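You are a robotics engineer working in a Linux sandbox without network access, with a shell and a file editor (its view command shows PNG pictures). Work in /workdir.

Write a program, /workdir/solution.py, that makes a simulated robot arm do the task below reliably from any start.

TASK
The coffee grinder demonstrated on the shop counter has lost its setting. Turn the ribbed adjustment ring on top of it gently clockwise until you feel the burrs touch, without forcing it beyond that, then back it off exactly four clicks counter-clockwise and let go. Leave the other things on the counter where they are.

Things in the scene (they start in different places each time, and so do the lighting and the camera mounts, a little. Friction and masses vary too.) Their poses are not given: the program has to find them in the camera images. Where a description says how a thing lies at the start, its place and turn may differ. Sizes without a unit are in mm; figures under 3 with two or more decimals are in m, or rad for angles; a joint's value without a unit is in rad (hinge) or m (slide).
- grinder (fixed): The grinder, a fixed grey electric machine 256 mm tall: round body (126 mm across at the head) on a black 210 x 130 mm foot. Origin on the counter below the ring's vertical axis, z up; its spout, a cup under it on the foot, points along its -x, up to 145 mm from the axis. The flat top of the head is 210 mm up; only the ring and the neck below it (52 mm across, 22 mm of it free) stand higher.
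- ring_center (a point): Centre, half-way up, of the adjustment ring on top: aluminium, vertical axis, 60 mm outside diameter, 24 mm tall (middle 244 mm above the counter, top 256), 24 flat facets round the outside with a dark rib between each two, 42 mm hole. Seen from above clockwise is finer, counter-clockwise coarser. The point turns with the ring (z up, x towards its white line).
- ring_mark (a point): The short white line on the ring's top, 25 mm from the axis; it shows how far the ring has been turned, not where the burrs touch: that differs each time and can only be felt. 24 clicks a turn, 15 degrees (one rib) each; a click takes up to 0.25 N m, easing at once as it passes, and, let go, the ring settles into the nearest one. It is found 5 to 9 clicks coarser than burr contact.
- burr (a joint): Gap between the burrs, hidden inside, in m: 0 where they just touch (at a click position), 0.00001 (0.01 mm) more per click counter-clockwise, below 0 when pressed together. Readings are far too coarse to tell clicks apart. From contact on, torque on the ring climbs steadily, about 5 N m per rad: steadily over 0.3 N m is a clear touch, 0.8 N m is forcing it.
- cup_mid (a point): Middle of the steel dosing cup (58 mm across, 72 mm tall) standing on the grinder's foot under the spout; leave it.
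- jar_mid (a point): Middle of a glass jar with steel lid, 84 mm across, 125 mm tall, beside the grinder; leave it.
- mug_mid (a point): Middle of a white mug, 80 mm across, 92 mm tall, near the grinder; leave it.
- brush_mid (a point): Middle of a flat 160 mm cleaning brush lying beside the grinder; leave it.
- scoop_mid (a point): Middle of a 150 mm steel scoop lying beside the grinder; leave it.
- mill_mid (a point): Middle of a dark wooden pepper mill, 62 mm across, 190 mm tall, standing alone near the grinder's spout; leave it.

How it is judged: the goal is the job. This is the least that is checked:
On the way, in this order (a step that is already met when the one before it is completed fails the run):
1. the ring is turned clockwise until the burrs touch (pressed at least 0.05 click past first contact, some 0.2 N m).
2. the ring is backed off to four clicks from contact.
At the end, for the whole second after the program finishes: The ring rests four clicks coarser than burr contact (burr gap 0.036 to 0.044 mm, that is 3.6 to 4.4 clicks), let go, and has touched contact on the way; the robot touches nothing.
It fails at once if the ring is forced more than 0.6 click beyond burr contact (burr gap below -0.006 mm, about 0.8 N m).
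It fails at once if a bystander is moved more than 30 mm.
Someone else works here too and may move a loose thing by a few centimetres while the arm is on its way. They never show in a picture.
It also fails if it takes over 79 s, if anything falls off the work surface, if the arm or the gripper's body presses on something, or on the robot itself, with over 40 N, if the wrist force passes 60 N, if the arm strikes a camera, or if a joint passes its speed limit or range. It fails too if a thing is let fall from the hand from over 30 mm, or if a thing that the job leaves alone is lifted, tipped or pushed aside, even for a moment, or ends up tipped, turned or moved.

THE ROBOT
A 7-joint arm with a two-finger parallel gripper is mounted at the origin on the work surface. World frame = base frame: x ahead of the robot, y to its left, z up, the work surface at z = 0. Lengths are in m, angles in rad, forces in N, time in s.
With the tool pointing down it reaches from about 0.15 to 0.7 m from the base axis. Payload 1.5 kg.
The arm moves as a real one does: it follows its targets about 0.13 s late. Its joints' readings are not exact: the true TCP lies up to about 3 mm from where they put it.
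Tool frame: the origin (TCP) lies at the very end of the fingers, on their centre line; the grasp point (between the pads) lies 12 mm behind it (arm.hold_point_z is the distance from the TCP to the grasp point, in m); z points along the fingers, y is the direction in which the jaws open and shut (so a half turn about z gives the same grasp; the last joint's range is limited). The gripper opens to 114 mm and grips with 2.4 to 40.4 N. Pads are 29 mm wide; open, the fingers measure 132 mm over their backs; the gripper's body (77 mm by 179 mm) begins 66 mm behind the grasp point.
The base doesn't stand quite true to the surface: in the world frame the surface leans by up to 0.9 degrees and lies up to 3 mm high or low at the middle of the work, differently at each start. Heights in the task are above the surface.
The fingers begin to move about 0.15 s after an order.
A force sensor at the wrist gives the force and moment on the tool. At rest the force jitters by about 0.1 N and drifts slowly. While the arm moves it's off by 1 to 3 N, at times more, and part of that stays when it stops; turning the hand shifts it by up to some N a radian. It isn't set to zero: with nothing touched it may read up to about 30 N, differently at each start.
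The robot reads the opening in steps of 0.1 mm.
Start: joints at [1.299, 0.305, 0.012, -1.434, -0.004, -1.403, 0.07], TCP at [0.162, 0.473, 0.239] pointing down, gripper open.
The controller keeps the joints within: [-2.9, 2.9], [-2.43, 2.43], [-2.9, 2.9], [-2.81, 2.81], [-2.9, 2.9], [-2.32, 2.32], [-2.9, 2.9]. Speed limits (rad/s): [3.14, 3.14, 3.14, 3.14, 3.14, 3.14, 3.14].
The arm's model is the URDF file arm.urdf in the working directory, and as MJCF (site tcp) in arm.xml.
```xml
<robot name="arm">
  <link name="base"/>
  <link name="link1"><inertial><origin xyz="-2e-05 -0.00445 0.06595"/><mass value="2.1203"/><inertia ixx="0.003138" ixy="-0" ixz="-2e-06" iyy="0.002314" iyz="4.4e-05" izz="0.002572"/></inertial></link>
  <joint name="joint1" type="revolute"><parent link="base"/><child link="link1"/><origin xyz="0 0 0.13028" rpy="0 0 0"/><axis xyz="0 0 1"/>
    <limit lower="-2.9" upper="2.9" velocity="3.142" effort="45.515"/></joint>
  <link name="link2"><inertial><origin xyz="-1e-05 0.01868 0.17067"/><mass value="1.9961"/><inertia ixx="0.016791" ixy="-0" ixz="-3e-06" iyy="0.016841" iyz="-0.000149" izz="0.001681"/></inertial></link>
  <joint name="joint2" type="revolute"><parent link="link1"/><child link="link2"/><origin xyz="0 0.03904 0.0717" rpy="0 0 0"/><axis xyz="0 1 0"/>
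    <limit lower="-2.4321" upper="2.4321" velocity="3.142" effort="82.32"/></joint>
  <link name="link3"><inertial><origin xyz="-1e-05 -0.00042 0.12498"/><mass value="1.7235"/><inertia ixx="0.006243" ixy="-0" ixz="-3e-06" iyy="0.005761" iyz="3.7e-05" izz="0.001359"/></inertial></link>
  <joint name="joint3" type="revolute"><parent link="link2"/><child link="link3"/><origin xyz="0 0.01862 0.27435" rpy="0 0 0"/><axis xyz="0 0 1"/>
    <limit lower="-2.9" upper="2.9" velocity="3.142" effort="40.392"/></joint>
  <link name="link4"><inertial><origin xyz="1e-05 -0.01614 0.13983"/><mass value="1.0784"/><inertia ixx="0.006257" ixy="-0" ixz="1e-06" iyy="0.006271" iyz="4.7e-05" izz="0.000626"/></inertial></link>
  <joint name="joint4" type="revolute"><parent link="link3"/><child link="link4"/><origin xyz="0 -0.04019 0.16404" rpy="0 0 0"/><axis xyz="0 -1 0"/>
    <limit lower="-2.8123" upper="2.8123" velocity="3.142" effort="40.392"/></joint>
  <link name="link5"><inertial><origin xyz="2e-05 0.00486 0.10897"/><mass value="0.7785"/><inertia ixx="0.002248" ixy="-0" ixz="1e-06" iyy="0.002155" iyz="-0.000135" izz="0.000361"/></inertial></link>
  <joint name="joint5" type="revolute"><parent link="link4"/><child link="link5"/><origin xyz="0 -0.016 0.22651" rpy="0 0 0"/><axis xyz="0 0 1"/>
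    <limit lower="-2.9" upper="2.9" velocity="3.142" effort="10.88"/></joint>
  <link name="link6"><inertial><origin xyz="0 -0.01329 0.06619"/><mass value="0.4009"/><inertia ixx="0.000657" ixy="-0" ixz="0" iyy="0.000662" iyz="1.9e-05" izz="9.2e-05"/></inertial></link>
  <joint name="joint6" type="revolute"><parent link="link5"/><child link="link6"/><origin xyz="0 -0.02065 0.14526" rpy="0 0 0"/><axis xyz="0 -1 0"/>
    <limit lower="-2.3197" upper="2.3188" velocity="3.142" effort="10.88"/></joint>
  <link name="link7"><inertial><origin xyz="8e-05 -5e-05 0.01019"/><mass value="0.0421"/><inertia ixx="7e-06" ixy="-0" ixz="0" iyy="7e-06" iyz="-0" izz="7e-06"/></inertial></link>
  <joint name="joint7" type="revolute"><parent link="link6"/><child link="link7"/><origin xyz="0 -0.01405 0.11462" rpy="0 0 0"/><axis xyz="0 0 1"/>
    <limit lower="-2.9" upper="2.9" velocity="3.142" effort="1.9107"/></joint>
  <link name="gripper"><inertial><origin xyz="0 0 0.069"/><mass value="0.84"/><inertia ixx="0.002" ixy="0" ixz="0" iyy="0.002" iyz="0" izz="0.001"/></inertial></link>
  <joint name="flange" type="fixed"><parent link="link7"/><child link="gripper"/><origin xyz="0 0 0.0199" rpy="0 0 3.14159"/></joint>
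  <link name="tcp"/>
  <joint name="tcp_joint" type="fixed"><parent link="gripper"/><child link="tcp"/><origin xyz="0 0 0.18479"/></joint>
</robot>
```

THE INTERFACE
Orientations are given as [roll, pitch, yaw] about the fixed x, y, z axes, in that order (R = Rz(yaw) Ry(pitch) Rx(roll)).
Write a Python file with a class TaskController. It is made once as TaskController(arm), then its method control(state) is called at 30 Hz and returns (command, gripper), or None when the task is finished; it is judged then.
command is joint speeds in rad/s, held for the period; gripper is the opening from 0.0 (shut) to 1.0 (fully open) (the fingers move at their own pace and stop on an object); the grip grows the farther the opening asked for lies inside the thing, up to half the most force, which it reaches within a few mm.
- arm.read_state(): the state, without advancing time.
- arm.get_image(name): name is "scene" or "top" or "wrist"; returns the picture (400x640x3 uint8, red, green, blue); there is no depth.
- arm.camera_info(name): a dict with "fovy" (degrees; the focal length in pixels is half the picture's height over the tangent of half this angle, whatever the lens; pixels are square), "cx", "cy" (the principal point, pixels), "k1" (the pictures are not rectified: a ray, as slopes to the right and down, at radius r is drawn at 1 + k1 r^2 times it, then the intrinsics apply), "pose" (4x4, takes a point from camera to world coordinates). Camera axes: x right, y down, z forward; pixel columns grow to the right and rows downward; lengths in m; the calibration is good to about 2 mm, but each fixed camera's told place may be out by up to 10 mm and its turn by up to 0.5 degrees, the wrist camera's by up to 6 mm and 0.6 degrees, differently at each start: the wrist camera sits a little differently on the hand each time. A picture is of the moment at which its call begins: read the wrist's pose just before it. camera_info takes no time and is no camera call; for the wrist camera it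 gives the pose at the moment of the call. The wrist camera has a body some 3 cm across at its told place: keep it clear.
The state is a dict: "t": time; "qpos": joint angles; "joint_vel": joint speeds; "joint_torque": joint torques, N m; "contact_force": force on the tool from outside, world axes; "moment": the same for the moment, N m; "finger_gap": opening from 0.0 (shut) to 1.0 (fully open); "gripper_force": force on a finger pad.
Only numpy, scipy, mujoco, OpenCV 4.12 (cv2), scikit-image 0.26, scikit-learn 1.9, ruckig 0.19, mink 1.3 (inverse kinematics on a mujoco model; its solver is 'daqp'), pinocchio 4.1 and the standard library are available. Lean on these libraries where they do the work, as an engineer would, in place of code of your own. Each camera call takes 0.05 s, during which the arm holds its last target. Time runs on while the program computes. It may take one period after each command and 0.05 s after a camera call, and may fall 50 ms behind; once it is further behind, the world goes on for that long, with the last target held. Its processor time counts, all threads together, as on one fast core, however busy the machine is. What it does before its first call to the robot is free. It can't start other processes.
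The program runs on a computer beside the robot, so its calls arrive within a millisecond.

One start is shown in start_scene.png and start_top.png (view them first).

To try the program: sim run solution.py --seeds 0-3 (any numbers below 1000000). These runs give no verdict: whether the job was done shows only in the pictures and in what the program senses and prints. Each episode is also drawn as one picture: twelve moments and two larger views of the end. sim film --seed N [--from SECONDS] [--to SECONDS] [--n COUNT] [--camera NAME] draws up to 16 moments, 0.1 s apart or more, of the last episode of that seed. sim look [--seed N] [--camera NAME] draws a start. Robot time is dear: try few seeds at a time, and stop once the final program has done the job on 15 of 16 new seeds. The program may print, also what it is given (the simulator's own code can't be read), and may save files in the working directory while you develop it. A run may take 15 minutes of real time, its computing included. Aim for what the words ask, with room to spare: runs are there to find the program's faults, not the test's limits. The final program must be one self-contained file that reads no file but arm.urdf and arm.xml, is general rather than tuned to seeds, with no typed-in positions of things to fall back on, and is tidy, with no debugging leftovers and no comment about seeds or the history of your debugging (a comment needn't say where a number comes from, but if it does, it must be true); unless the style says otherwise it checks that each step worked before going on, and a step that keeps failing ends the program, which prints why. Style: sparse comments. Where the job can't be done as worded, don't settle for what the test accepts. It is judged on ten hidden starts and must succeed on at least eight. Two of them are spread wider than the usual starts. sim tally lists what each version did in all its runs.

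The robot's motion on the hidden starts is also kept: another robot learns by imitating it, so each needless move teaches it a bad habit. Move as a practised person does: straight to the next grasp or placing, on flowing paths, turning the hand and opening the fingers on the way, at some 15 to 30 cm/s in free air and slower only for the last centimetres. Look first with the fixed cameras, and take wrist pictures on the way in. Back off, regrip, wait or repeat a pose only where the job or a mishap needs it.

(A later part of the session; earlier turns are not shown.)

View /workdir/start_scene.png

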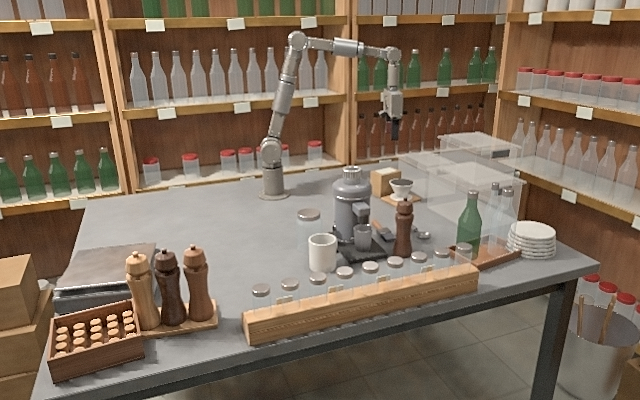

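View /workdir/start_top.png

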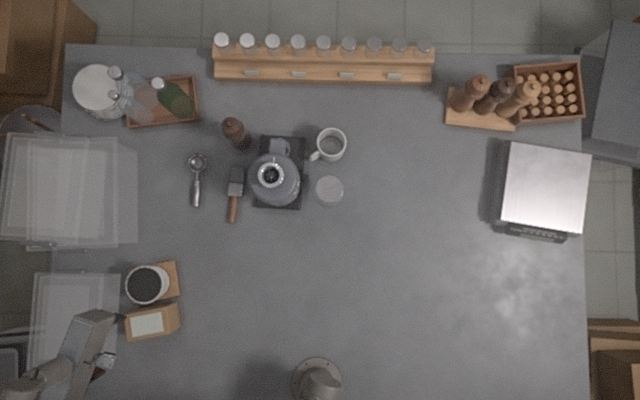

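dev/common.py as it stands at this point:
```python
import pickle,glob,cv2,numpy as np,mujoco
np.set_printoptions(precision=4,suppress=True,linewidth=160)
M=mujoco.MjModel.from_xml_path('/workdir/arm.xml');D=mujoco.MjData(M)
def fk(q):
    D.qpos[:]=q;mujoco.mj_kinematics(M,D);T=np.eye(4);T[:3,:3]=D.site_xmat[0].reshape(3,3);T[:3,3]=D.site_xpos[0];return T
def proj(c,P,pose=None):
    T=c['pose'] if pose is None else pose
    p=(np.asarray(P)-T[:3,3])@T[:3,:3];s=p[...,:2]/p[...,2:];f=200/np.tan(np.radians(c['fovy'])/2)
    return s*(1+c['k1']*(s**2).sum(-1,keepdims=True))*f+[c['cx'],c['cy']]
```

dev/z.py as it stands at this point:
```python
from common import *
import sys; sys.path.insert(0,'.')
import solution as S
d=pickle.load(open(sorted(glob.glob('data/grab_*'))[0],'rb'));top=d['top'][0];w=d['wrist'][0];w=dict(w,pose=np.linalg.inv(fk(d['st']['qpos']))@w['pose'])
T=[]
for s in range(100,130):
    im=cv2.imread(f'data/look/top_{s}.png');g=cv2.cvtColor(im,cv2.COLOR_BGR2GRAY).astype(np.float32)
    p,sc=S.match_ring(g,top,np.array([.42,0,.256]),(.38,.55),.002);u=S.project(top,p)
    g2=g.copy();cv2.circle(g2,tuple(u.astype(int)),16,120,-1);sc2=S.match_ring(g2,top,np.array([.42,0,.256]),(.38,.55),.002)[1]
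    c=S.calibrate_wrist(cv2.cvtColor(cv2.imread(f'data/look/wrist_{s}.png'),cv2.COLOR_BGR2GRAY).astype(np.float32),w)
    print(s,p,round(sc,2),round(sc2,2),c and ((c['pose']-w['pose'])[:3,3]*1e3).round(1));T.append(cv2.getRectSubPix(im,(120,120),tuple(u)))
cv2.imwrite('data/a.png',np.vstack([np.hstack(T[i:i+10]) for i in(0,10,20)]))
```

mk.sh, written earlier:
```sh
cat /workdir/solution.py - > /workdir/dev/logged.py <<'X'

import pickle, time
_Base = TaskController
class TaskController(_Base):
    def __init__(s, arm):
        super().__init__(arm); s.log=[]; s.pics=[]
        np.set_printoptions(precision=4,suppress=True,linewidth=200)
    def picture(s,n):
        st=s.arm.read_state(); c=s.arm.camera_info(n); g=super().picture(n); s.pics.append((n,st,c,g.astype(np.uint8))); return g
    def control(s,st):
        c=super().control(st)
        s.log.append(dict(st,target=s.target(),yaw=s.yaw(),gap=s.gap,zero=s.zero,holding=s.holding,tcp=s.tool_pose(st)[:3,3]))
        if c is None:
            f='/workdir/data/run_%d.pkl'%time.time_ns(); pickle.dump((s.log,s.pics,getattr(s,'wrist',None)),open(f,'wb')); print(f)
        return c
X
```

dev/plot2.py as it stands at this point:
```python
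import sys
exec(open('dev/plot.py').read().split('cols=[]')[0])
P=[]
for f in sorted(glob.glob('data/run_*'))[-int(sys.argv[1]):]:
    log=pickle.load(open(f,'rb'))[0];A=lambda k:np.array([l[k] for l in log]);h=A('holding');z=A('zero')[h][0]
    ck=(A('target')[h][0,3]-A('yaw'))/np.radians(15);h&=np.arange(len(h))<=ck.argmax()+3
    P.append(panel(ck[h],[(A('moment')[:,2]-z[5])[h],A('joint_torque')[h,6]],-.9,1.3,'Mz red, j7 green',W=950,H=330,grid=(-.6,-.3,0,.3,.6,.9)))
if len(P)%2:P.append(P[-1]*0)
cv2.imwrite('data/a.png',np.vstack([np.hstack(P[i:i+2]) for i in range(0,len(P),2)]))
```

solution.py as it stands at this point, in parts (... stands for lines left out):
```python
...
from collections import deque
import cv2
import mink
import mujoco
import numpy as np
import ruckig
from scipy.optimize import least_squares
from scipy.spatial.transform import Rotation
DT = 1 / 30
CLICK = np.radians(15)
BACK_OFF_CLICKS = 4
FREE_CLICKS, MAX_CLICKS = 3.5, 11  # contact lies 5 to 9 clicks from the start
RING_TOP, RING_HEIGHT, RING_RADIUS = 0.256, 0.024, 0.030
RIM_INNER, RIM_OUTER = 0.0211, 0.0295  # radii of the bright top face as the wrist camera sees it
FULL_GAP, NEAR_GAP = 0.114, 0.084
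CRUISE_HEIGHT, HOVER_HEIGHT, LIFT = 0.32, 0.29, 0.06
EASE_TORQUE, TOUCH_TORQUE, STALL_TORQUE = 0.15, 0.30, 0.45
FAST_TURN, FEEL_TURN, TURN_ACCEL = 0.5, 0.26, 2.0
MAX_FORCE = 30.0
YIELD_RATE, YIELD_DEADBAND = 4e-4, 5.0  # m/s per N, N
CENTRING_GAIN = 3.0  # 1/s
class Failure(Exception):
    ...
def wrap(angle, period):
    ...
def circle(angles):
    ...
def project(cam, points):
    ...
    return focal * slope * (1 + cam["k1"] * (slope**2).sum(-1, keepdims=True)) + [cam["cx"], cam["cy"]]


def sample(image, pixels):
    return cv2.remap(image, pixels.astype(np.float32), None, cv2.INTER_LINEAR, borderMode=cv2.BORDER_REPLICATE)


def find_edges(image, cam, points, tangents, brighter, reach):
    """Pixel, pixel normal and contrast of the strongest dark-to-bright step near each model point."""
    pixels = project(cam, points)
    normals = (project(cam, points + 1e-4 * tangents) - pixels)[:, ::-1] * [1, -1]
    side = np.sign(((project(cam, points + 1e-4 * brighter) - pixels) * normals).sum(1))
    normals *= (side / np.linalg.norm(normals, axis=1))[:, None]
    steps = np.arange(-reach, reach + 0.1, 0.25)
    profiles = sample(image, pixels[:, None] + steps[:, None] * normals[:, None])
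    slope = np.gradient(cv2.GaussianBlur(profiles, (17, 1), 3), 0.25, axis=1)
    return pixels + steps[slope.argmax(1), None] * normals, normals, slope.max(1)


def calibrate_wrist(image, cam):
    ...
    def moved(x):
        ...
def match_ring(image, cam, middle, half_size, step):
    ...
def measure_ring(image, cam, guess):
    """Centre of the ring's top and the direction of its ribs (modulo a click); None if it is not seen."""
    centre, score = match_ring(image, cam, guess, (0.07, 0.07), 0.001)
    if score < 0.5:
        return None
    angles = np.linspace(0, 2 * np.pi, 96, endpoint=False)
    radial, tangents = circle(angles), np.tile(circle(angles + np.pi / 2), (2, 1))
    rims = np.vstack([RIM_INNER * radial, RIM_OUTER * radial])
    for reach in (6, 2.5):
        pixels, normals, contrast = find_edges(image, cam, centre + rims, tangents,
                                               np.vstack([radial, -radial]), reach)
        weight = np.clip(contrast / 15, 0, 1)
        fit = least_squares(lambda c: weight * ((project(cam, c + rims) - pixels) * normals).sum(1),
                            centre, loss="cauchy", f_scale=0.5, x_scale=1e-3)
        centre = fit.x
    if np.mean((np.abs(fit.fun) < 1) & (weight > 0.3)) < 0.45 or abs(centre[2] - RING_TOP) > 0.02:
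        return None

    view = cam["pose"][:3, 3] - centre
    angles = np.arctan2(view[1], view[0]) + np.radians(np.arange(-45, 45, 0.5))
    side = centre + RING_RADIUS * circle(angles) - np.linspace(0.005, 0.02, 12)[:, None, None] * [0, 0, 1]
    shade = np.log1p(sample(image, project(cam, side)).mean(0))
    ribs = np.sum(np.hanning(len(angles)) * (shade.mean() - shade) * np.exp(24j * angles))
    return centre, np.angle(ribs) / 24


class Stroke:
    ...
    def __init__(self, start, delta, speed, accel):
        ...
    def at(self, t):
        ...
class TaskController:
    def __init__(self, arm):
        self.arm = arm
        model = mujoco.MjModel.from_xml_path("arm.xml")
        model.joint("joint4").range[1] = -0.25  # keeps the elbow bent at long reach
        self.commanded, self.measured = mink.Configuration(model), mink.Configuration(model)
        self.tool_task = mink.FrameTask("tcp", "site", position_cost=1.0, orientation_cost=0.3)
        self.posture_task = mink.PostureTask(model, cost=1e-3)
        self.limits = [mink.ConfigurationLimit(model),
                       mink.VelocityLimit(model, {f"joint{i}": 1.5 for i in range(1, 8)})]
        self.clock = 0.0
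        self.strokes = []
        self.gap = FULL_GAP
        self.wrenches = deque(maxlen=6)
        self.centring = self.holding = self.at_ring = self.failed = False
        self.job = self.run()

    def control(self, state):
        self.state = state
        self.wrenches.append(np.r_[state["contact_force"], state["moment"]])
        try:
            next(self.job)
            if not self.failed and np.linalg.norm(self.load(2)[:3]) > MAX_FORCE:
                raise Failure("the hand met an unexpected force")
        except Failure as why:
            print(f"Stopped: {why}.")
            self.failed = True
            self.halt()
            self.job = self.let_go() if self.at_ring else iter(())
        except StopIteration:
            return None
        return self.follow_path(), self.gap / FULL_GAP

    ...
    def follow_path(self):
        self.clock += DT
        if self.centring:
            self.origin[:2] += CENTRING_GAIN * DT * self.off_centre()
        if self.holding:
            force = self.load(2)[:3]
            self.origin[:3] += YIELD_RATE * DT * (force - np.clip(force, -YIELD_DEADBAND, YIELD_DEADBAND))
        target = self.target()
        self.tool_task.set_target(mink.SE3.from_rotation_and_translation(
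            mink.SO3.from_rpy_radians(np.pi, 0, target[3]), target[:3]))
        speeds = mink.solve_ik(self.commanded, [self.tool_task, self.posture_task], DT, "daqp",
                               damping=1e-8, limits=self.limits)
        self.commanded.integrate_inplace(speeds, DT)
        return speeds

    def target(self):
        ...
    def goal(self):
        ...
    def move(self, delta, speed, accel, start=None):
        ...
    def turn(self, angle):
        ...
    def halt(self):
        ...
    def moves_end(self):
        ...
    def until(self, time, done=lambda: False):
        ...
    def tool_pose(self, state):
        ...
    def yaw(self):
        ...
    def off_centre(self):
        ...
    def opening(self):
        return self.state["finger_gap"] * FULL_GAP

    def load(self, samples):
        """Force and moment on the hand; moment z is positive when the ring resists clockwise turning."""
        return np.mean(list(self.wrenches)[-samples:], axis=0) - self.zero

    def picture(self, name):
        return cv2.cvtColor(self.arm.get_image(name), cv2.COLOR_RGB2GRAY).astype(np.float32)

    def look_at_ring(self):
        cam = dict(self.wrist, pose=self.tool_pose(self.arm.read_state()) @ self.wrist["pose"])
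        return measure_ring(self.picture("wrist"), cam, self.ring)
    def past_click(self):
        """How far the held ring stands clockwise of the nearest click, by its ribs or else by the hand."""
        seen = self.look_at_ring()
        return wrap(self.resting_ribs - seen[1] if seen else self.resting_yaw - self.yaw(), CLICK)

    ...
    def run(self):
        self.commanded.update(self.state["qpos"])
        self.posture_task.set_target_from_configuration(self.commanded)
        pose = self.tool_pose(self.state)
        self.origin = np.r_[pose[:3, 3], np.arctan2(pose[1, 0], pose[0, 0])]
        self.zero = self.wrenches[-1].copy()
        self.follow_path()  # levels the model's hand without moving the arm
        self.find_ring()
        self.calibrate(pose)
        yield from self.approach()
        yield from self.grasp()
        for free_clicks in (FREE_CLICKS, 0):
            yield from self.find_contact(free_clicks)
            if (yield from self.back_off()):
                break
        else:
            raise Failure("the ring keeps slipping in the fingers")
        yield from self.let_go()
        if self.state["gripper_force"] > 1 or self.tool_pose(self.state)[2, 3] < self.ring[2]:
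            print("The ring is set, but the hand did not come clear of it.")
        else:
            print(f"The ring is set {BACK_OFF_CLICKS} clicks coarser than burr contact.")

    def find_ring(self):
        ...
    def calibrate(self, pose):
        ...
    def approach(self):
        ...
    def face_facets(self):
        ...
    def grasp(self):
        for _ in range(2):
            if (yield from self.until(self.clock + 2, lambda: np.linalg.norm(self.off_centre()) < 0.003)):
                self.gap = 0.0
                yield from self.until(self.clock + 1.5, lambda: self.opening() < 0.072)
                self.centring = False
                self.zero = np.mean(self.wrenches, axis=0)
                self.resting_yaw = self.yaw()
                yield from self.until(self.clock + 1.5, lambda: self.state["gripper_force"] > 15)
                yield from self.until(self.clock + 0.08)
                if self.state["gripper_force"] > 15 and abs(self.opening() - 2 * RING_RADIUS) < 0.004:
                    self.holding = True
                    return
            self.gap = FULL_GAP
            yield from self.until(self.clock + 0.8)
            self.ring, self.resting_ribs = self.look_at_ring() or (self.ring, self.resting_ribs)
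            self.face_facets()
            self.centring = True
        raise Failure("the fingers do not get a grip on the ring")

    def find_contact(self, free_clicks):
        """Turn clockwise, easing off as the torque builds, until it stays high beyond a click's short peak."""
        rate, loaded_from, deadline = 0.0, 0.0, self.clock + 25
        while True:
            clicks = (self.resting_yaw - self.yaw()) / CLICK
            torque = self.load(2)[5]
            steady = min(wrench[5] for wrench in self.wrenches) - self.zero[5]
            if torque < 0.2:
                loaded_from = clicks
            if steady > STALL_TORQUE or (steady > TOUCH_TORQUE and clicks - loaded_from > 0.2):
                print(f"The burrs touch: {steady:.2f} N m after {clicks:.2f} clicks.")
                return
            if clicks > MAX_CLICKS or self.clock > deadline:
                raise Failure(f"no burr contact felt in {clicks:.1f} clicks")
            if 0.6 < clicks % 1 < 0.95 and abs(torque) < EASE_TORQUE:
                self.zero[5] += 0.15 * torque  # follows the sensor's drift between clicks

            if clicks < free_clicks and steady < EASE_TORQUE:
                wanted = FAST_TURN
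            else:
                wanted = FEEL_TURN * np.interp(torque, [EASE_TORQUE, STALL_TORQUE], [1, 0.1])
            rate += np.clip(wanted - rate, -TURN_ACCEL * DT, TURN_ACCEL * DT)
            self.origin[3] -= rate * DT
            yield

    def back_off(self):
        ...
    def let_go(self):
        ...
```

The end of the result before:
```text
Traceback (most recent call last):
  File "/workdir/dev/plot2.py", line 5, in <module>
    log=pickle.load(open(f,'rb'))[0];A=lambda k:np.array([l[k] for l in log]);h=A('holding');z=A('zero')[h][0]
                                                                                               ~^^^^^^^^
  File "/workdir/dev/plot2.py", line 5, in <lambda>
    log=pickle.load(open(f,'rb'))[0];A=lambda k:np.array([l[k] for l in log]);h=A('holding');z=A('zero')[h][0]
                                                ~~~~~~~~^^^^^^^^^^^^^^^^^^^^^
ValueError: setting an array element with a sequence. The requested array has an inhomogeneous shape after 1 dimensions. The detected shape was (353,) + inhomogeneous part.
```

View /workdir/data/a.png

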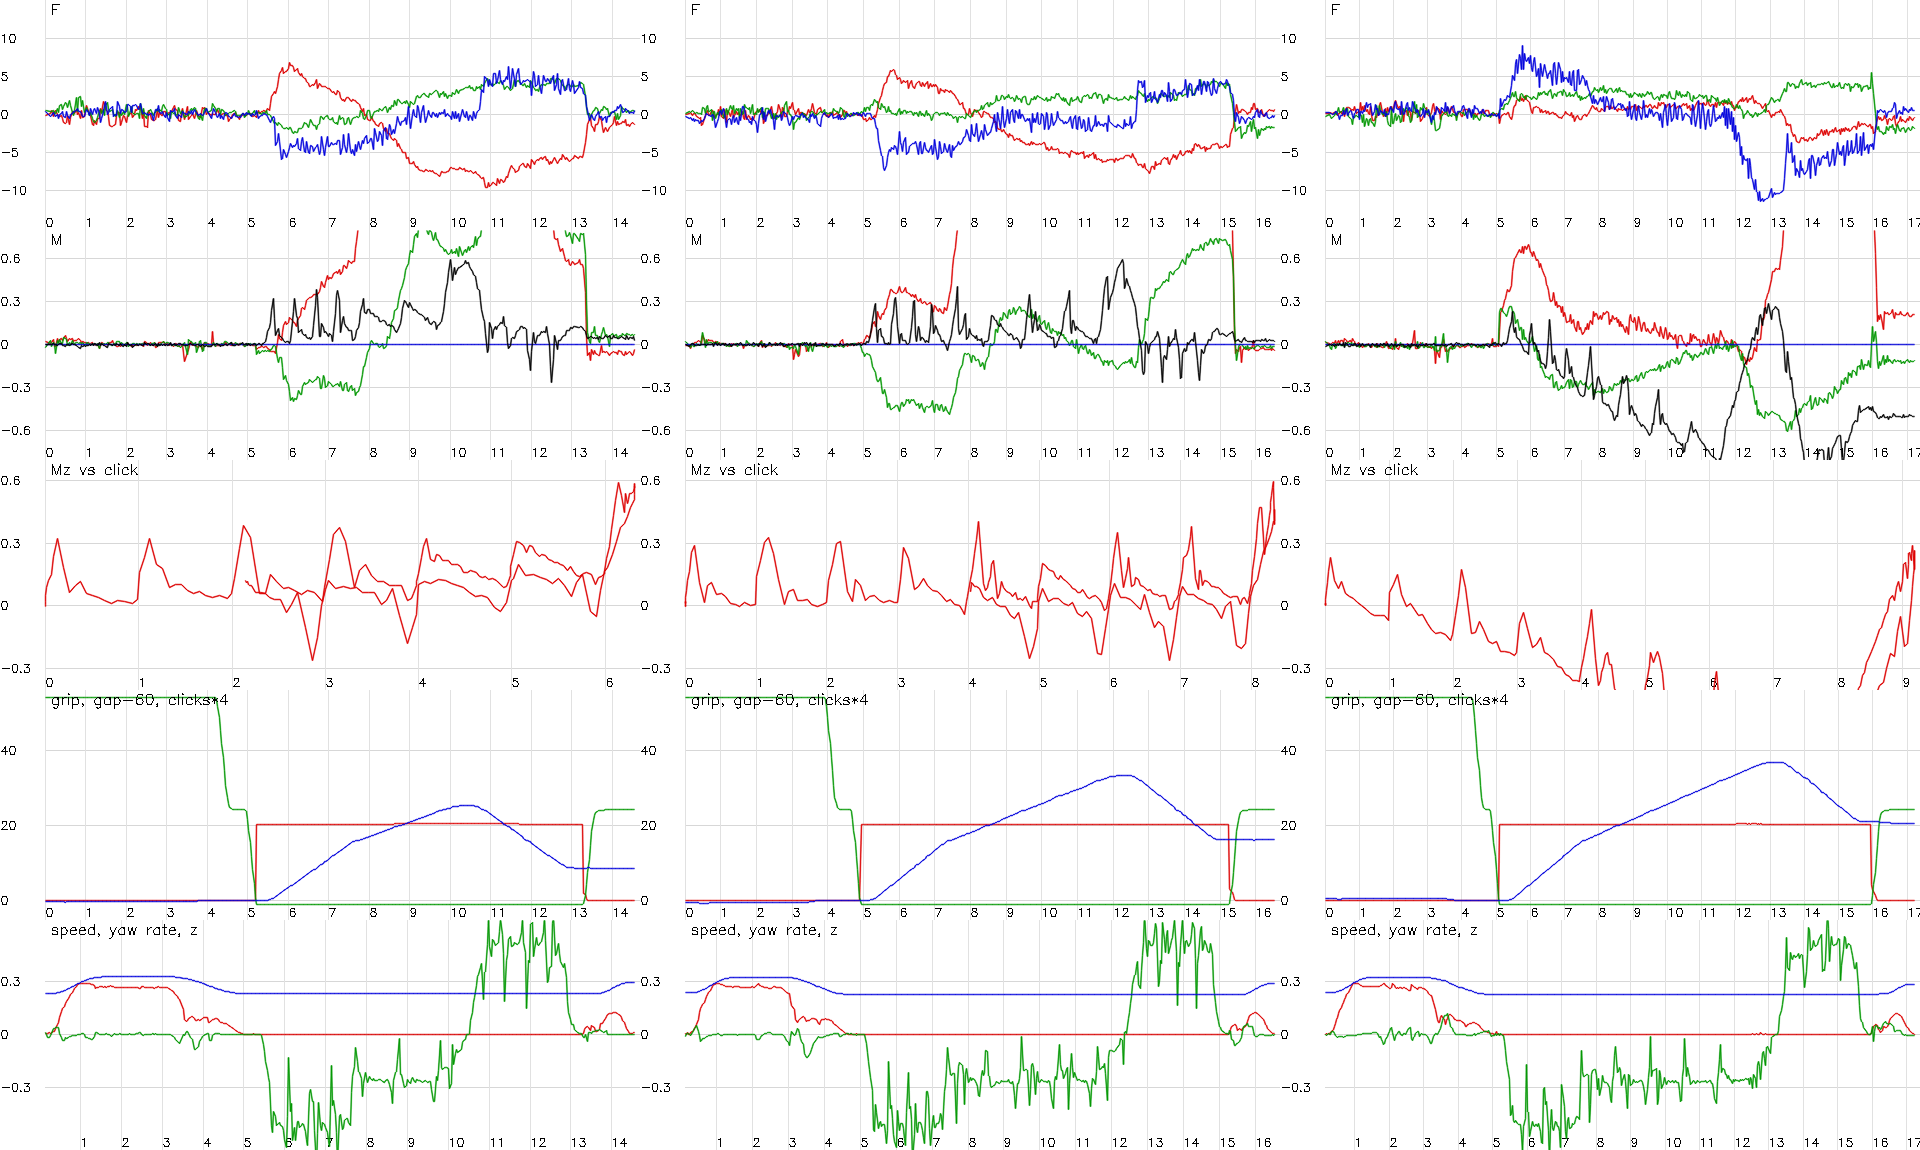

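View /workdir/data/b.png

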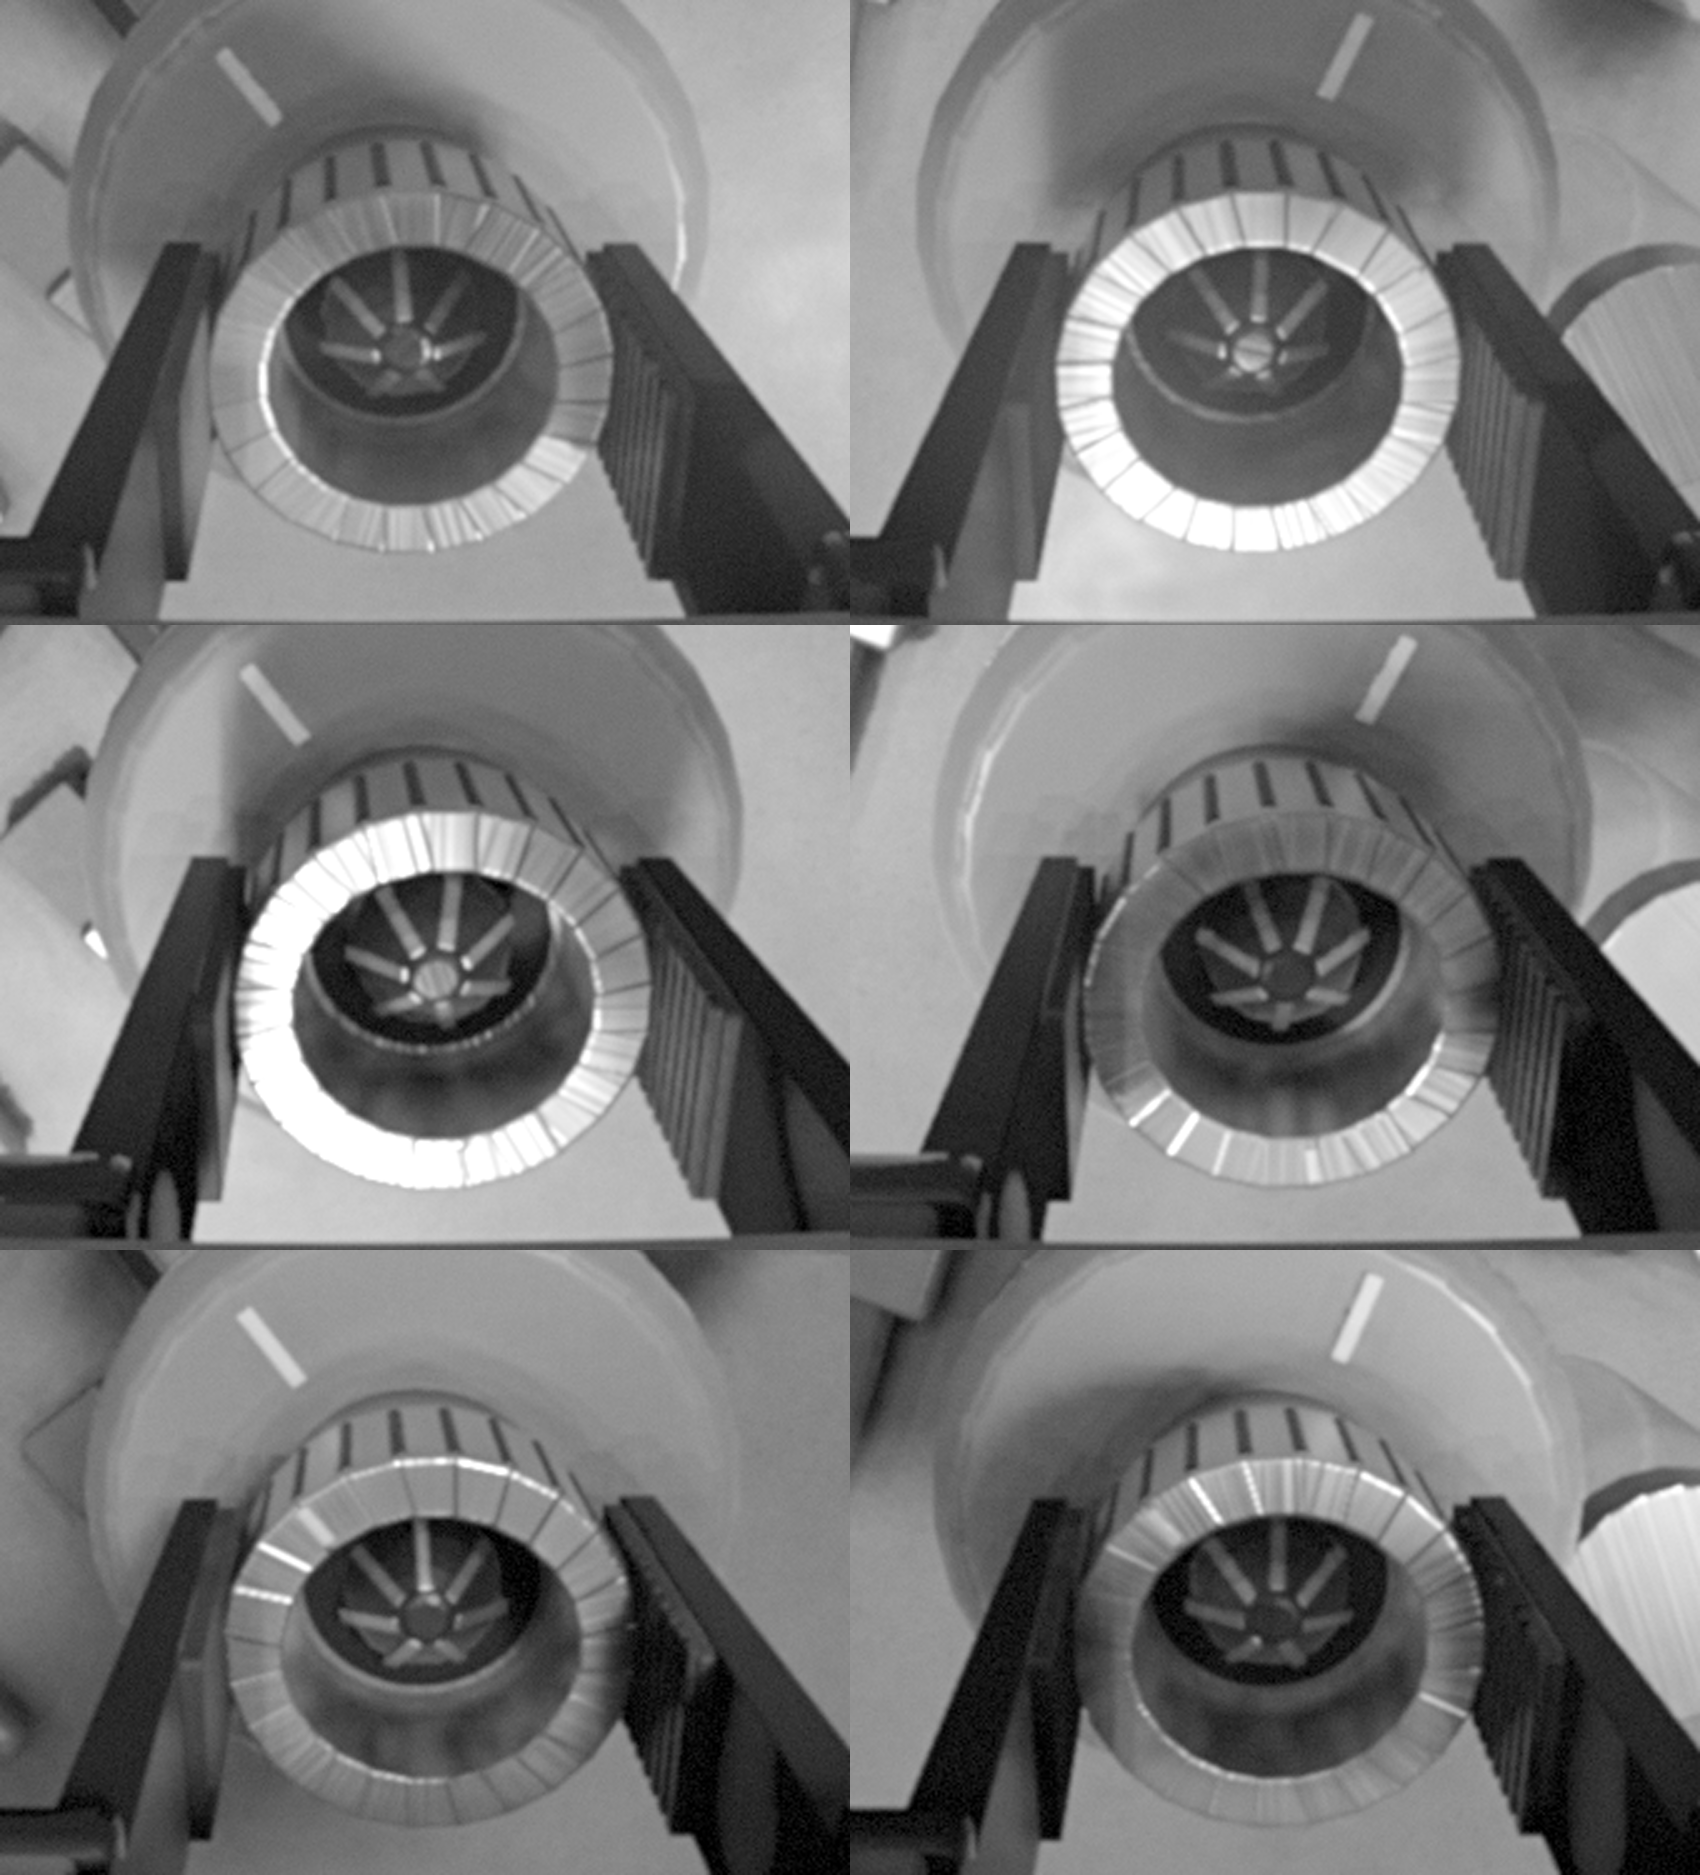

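```bash
cd /workdir; python3 dev/plot2.py 6
```

View /workdir/data/a.png

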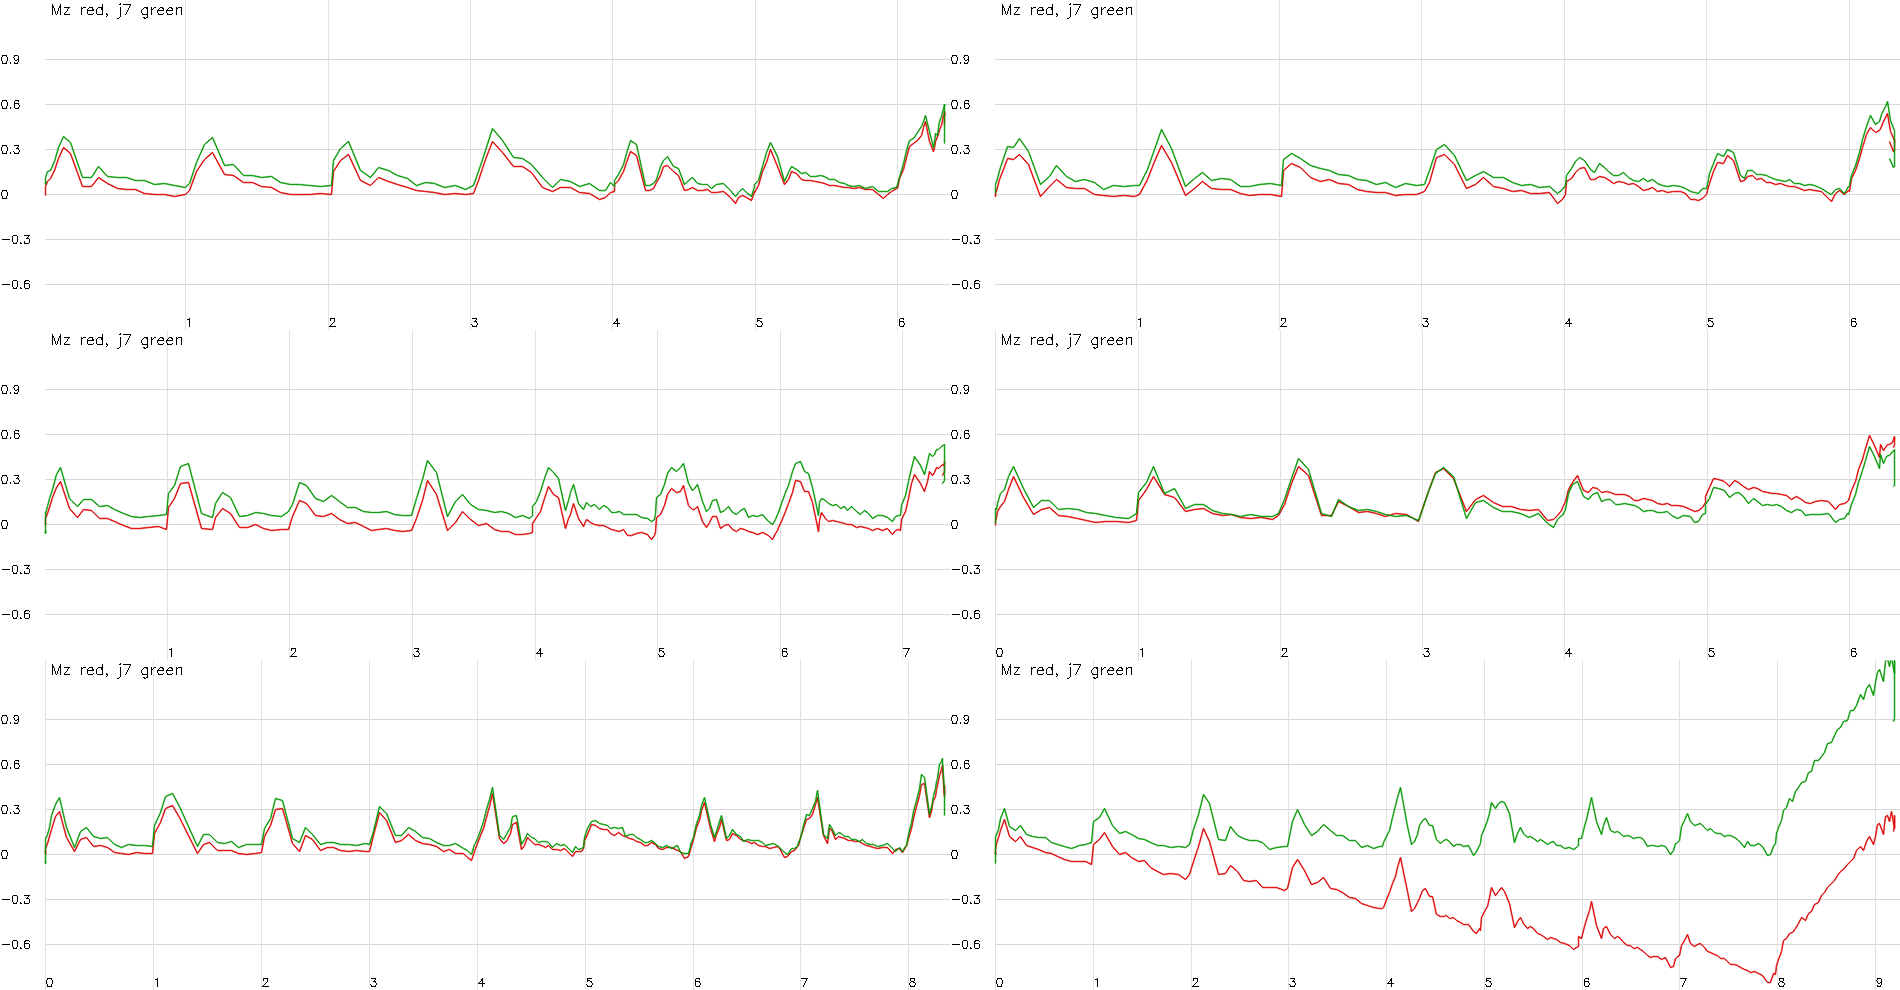

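```bash
cd /workdir; cp solution.py dev/old.py; python3 - <<'E'
s=open('solution.py').read()
def rep(a,b):
    global s
    assert s.count(a)==1,a
    s=s.replace(a,b)
# polarity-free rim fit
rep('''def find_edges(image, cam, points, tangents, brighter, reach):
    """Pixel, pixel normal and contrast of the strongest dark-to-bright step near each model point."""''',
'''def find_edges(image, cam, points, tangents, brighter, reach, reversed_weight=0.0):
    """Pixel, pixel normal and contrast of the strongest step near each point, favouring dark-to-bright."""''')
rep('''0.25, axis=1)
''','''0.25, axis=1)
    slope = np.maximum(slope, -reversed_weight * slope)
''')
rep("np.vstack([radial, -radial]), reach)","np.vstack([radial, -radial]), reach, reversed_weight=0.6)")
rep("if score < 0.5:","if score < 0.35:")
rep("np.clip(contrast / 15, 0, 1)","np.clip(contrast / 10, 0, 1)")
rep("for reach in (6, 2.5):","for reach in (8, 4, 2.5):")
# force from the wrist sensor, torque from joint 7
rep("self.wrenches = deque(maxlen=6)","self.forces, self.torques = deque(maxlen=2), deque(maxlen=6)\n        self.idle_torques = []")
rep('''        self.wrenches.append(np.r_[state["contact_force"], state["moment"]])
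''','''        self.forces.append(state["contact_force"])
        # The wrist sensor's moment drifts as the hand turns; the last joint's torque does not.
        self.torques.append(state["joint_torque"][6])
''')
rep("np.linalg.norm(self.load(2)[:3])","np.linalg.norm(self.force())")
rep("force = self.load(2)[:3]","force = self.force()")
a=s.index("    def load(");b=s.index("    def picture")
s=s[:a]+'''    def force(self):
        return np.mean(self.forces, axis=0) - self.force_zero

'''+s[b:]
a=s.index('        """How far the held');b=s.index("    # The job")
s=s[:a]+'''        """How far the held ring stands clockwise of a click: by the hand, unless the ribs show a slip."""
        turned = self.resting_yaw - self.yaw()
        seen = self.look_at_ring()
        slip = wrap(turned - (self.resting_ribs - seen[1]), CLICK) if seen else 0.0
        return wrap(turned - slip if abs(slip) > 0.2 * CLICK else turned, CLICK)

'''+s[b:]
rep("self.zero = self.wrenches[-1].copy()","self.force_zero = np.mean(self.forces, axis=0)")
rep("self.zero = np.mean(self.wrenches, axis=0)","self.force_zero = np.mean(self.forces, axis=0)")
rep('''            torque = self.load(2)[5]
            steady = min(wrench[5] for wrench in self.wrenches) - self.zero[5]
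''','''            if clicks > 0 and 0.6 < clicks % 1 < 0.95:
                self.idle_torques.append(self.torques[-1])
            recent = np.array(self.torques) - np.median(self.idle_torques or [0.0])
            torque, steady = recent[-2:].mean(), recent.min()
''')
rep('''            if 0.6 < clicks % 1 < 0.95 and abs(torque) < EASE_TORQUE:
                self.zero[5] += 0.15 * torque  # follows the sensor's drift between clicks
''','')
open('solution.py','w').write(s)
m=open('dev/mk.sh').read().replace("zero=s.zero.copy()","zero=np.r_[s.force_zero,st['moment']]")
open('dev/mk.sh','w').write(m)
E
cat > dev/z.py <<'E'
from common import *
import sys; sys.path.insert(0,'.')
import solution as S, old
for f in sorted(glob.glob('data/run_*')):
    log,pics,w=pickle.load(open(f,'rb'));g0=S.match_ring(pics[0][3].astype(np.float32),pics[0][2],np.array([.42,0,.256]),(.38,.55),.002)[0];print(g0)
    for n,st,c,g in pics[2:]:
        cam=dict(w,pose=fk(st['qpos'])@w['pose']);g=g.astype(np.float32)
        o=[m.measure_ring(g,cam,g0) for m in(old,S)]
        print('  ',round(S.match_ring(g,cam,g0,(.07,.07),.001)[1],2),[r and ((r[0]*1e3).round(1),float(round(r[1]/S.CLICK,2))) for r in o], 'decoy',S.measure_ring(g,cam,g0+[.09,.0,0]),S.measure_ring(g,cam,g0+[0,.09,0]))
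E
python3 dev/z.py
```

```text
[0.564 0.022 0.256]
   0.84 [(array([557.7,  18.6, 253.4]), -0.37), (array([557.7,  18.6, 253.4]), -0.37)] decoy None None
   0.82 [(array([558. ,  18.8, 253.5]), -0.38), (array([558. ,  18.8, 253.5]), -0.38)] decoy None None
   0.59 [(array([558.3,  19.1, 253.7]), -0.38), (array([558.2,  19.5, 254.5]), -0.41)] decoy None None
   0.61 [(array([557.9,  19.3, 254.3]), 0.38), (array([558. ,  19.4, 254.6]), 0.38)] decoy None None
   0.62 [(array([558.8,  19.4, 254. ]), -0.38), (array([558.8,  19.4, 253.9]), -0.37)] decoy None None
   0.82 [(array([558.4,  18.8, 253.6]), -0.38), (array([558.4,  18.8, 253.6]), -0.38)] decoy None None
[ 0.49  -0.068  0.256]
   0.86 [(array([497.8, -82.8, 251.4]), 0.34), (array([497.8, -82.8, 251.2]), 0.35)] decoy None None
   0.83 [(array([498. , -82.1, 252.1]), 0.31), (array([498. , -82.2, 251.9]), 0.32)] decoy None None
   0.65 [(array([498. , -81.8, 252.2]), 0.31), (array([498. , -81.7, 252.3]), 0.31)] decoy None None
   0.64 [(array([497.6, -81.5, 252.5]), 0.1), (array([497.7, -81.5, 252.5]), 0.1)] decoy None None
   0.54 [(array([497.8, -81.7, 252.1]), 0.28), (array([497.7, -81.8, 252. ]), 0.28)] decoy None None
   0.83 [(array([497.5, -81.9, 252. ]), 0.29), (array([497.5, -82. , 252. ]), 0.29)] decoy None None
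[0.564 0.022 0.256]
   0.83 [(array([557.7,  18.4, 253.1]), -0.36), (array([557.7,  18.4, 253.1]), -0.37)] decoy None None
   0.82 [(array([558. ,  19. , 253.8]), -0.38), (array([558. ,  19. , 253.8]), -0.38)] decoy None None
   0.56 [(array([557.4,  19.7, 254.3]), 0.3), (array([557.4,  19.7, 254.3]), 0.3)] decoy None None
   0.61 [(array([557.9,  19.3, 254.3]), -0.41), (array([558. ,  19.4, 254.7]), -0.41)] decoy None None
[ 0.492 -0.05   0.256]
   0.8 [(array([483.1, -54.6, 249.1]), -0.28), (array([483.1, -54.6, 249.1]), -0.28)] decoy None None
   0.77 [(array([482.8, -53.7, 249.2]), -0.26), (array([482.8, -53.7, 249.2]), -0.26)] decoy None None
   0.49 [None, (array([482.2, -52.3, 249.9]), 0.42)] decoy None None
   0.58 [(array([482.4, -53.2, 249.8]), -0.28), (array([482.4, -53.2, 249.9]), -0.29)] decoy None None
[ 0.49  -0.068  0.256]
   0.87 [(array([497.7, -82.9, 251.3]), 0.35), (array([497.8, -83. , 251.1]), 0.35)] decoy None None
   0.82 [(array([498., -82., 252.]), 0.31), (array([498. , -82. , 252.1]), 0.31)] decoy None None
   0.65 [(array([497.6, -81.4, 252.3]), 0.02), (array([497.6, -81.4, 252.3]), 0.02)] decoy None None
   0.53 [(array([497.8, -81.7, 252.2]), 0.27), (array([497.7, -81.7, 252.1]), 0.27)] decoy None None
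[ 0.622 -0.15   0.256]
   0.86 [(array([ 626.5, -152. ,  252.7]), 0.15), (array([ 626.5, -152. ,  252.7]), 0.15)] decoy None None
   0.85 [(array([ 626.6, -151.5,  252.7]), 0.16), (array([ 626.6, -151.5,  252.6]), 0.16)] decoy None None
   0.6 [(array([ 626.5, -150.5,  253.1]), -0.0), (array([ 626.4, -150.5,  253. ]), -0.0)] decoy None None
   0.66 [(array([ 626.6, -150.9,  253.2]), 0.06), (array([ 626.6, -150.9,  253.2]), 0.06)] decoy None None
[ 0.622 -0.032  0.256]
   0.8 [(array([628.2, -32.1, 250.4]), 0.09), (array([628.2, -32.1, 250.4]), 0.09)] decoy None None
   0.79 [(array([628.3, -31.5, 251.1]), 0.08), (array([628.3, -31.5, 251. ]), 0.08)] decoy None None
   0.6 [(array([627.9, -30.4, 251.1]), -0.2), (array([627.9, -30.5, 251.1]), -0.2)] decoy None None
   0.44 [None, (array([627.7, -31. , 250.6]), 0.04)] decoy None None
[ 0.442 -0.2    0.256]
   0.79 [(array([ 426.2, -198.6,  249.8]), 0.35), (array([ 426.2, -198.6,  249.9]), 0.35)] decoy None None
   0.74 [(array([ 426.1, -198.7,  250.2]), 0.35), (array([ 426.1, -198.7,  250.3]), 0.35)] decoy None None
   0.46 [None, (array([ 426.1, -197.8,  251.8]), 0.29)] decoy None None
   0.5 [None, (array([ 426. , -197.8,  251.3]), 0.27)] decoy None None
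```

```bash
cd /workdir; python3 - <<'E'
s=open('solution.py').read()
s=s.replace('''            yield
        # A facet''','''            yield
        print(f"Backed off to {(self.resting_yaw - self.yaw()) / CLICK:.2f} clicks from the start.")
        # A facet''')
open('solution.py','w').write(s)
E
sh dev/mk.sh; sim run dev/logged.py --seeds 124,110,126,5 && python3 dev/plot2.py 4
```

View /workdir/data/a.png

```text
seed 124: ran (18.0 s)
  peaks (forces smoothed over 0.04 s; joint_speed as a share of its limit): {'wrist_N': 7.63, 'joint_speed': 0.33}
  printed:
      look 3.27 [ 426.2 -198.6  249.9] 0.346 off [ 18.2 -23. ] hand 0.0
      look 4.08 [ 426.1 -198.7  250.3] 0.347 off [0.4 3.2] hand 0.0
    The burrs touch: 0.32 N m after 8.27 clicks.
      look 12.33 [ 426.4 -197.8  252.2] 0.054 off [-0.3 -0.3] hand 8.27
      past 0.27
    Backed off to 4.03 clicks from the start.
      look 15.22 [ 425.7 -198.   250.9] 0.327 off [-0.6 -1. ] hand 4.032
      past 0.032
    The ring is set 4 clicks coarser than burr contact.
    /workdir/data/run_1799217420042473381.pkl
seed 110: ran (15.8 s)
  peaks (forces smoothed over 0.04 s; joint_speed as a share of its limit): {'wrist_N': 7.68, 'joint_speed': 0.32}
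  printed:
      look 3.20 [ 465.5 -175.5  249.9] 0.145 off [ 15.9 -23.1] hand 0.0
      look 4.02 [ 465.5 -175.6  249.7] 0.169 off [-2.1  0.1] hand 0.0
    The burrs touch: 0.36 N m after 6.31 clicks.
      look 10.10 [ 465.1 -174.5  250.8] -0.12 off [ 0.1 -1.3] hand 6.309
      past 0.309
    Backed off to 2.01 clicks from the start.
      look 13.02 [ 464.9 -175.5  249.6] 0.164 off [-0.1 -0.6] hand 2.007
      past 0.007
    The ring is set 4 clicks coarser than burr contact.
    /workdir/data/run_1799217418577245414.pkl
seed 126: ran (15.97 s)
  peaks (forces smoothed over 0.04 s; joint_speed as a share of its limit): {'wrist_N': 7.73, 'joint_speed': 0.32}
  printed:
      look 2.43 [549.4 153.6 248.5] -0.128 off [ 25.3 -14.1] hand 0.0
      look 2.98 [548.1 154.4 249.2] -0.15 off [0.1 2.4] hand 0.0
    The burrs touch: 0.31 N m after 7.29 clicks.
      look 10.27 [547.5 155.3 249.4] 0.478 off [ 0.6 -0.2] hand 7.292
      past 0.292
    Backed off to 3.05 clicks from the start.
      look 13.18 [547.5 154.7 249.9] -0.222 off [ 0.3 -0.2] hand 3.053
      past 0.053
    The ring is set 4 clicks coarser than burr contact.
    /workdir/data/run_1799217420212113779.pkl
seed 5: ran (16.23 s)
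  peaks (forces smoothed over 0.04 s; joint_speed as a share of its limit): {'wrist_N': 10.68, 'joint_speed': 0.25}
  printed:
      look 2.67 [562.4  71.4 250.5] -0.194 off [ 21.8 -14. ] hand 0.0
      look 3.18 [562.3  71.7 250.7] -0.19 off [-1.6  2.6] hand 0.0
    The burrs touch: 0.37 N m after 7.29 clicks.
      look 10.57 [561.9  72.5 251.4] -0.489 off [ 0.4 -1. ] hand 7.295
      past 0.295
    Backed off to 3.07 clicks from the start.
      look 13.45 [561.6  72.1 250.7] -0.273 off [ 0.5 -0.5] hand 3.069
      past 0.069
    The ring is set 4 clicks coarser than burr contact.
    /workdir/data/run_1799217420069350780.pkl
seed 5 drawn, picture: /workdir/pics/film_21_5.png
seed 110 drawn, picture: /workdir/pics/film_21_110.png
seed 124 drawn, picture: /workdir/pics/film_21_124.png
seed 126 drawn, picture: /workdir/pics/film_21_126.png
4 run
```

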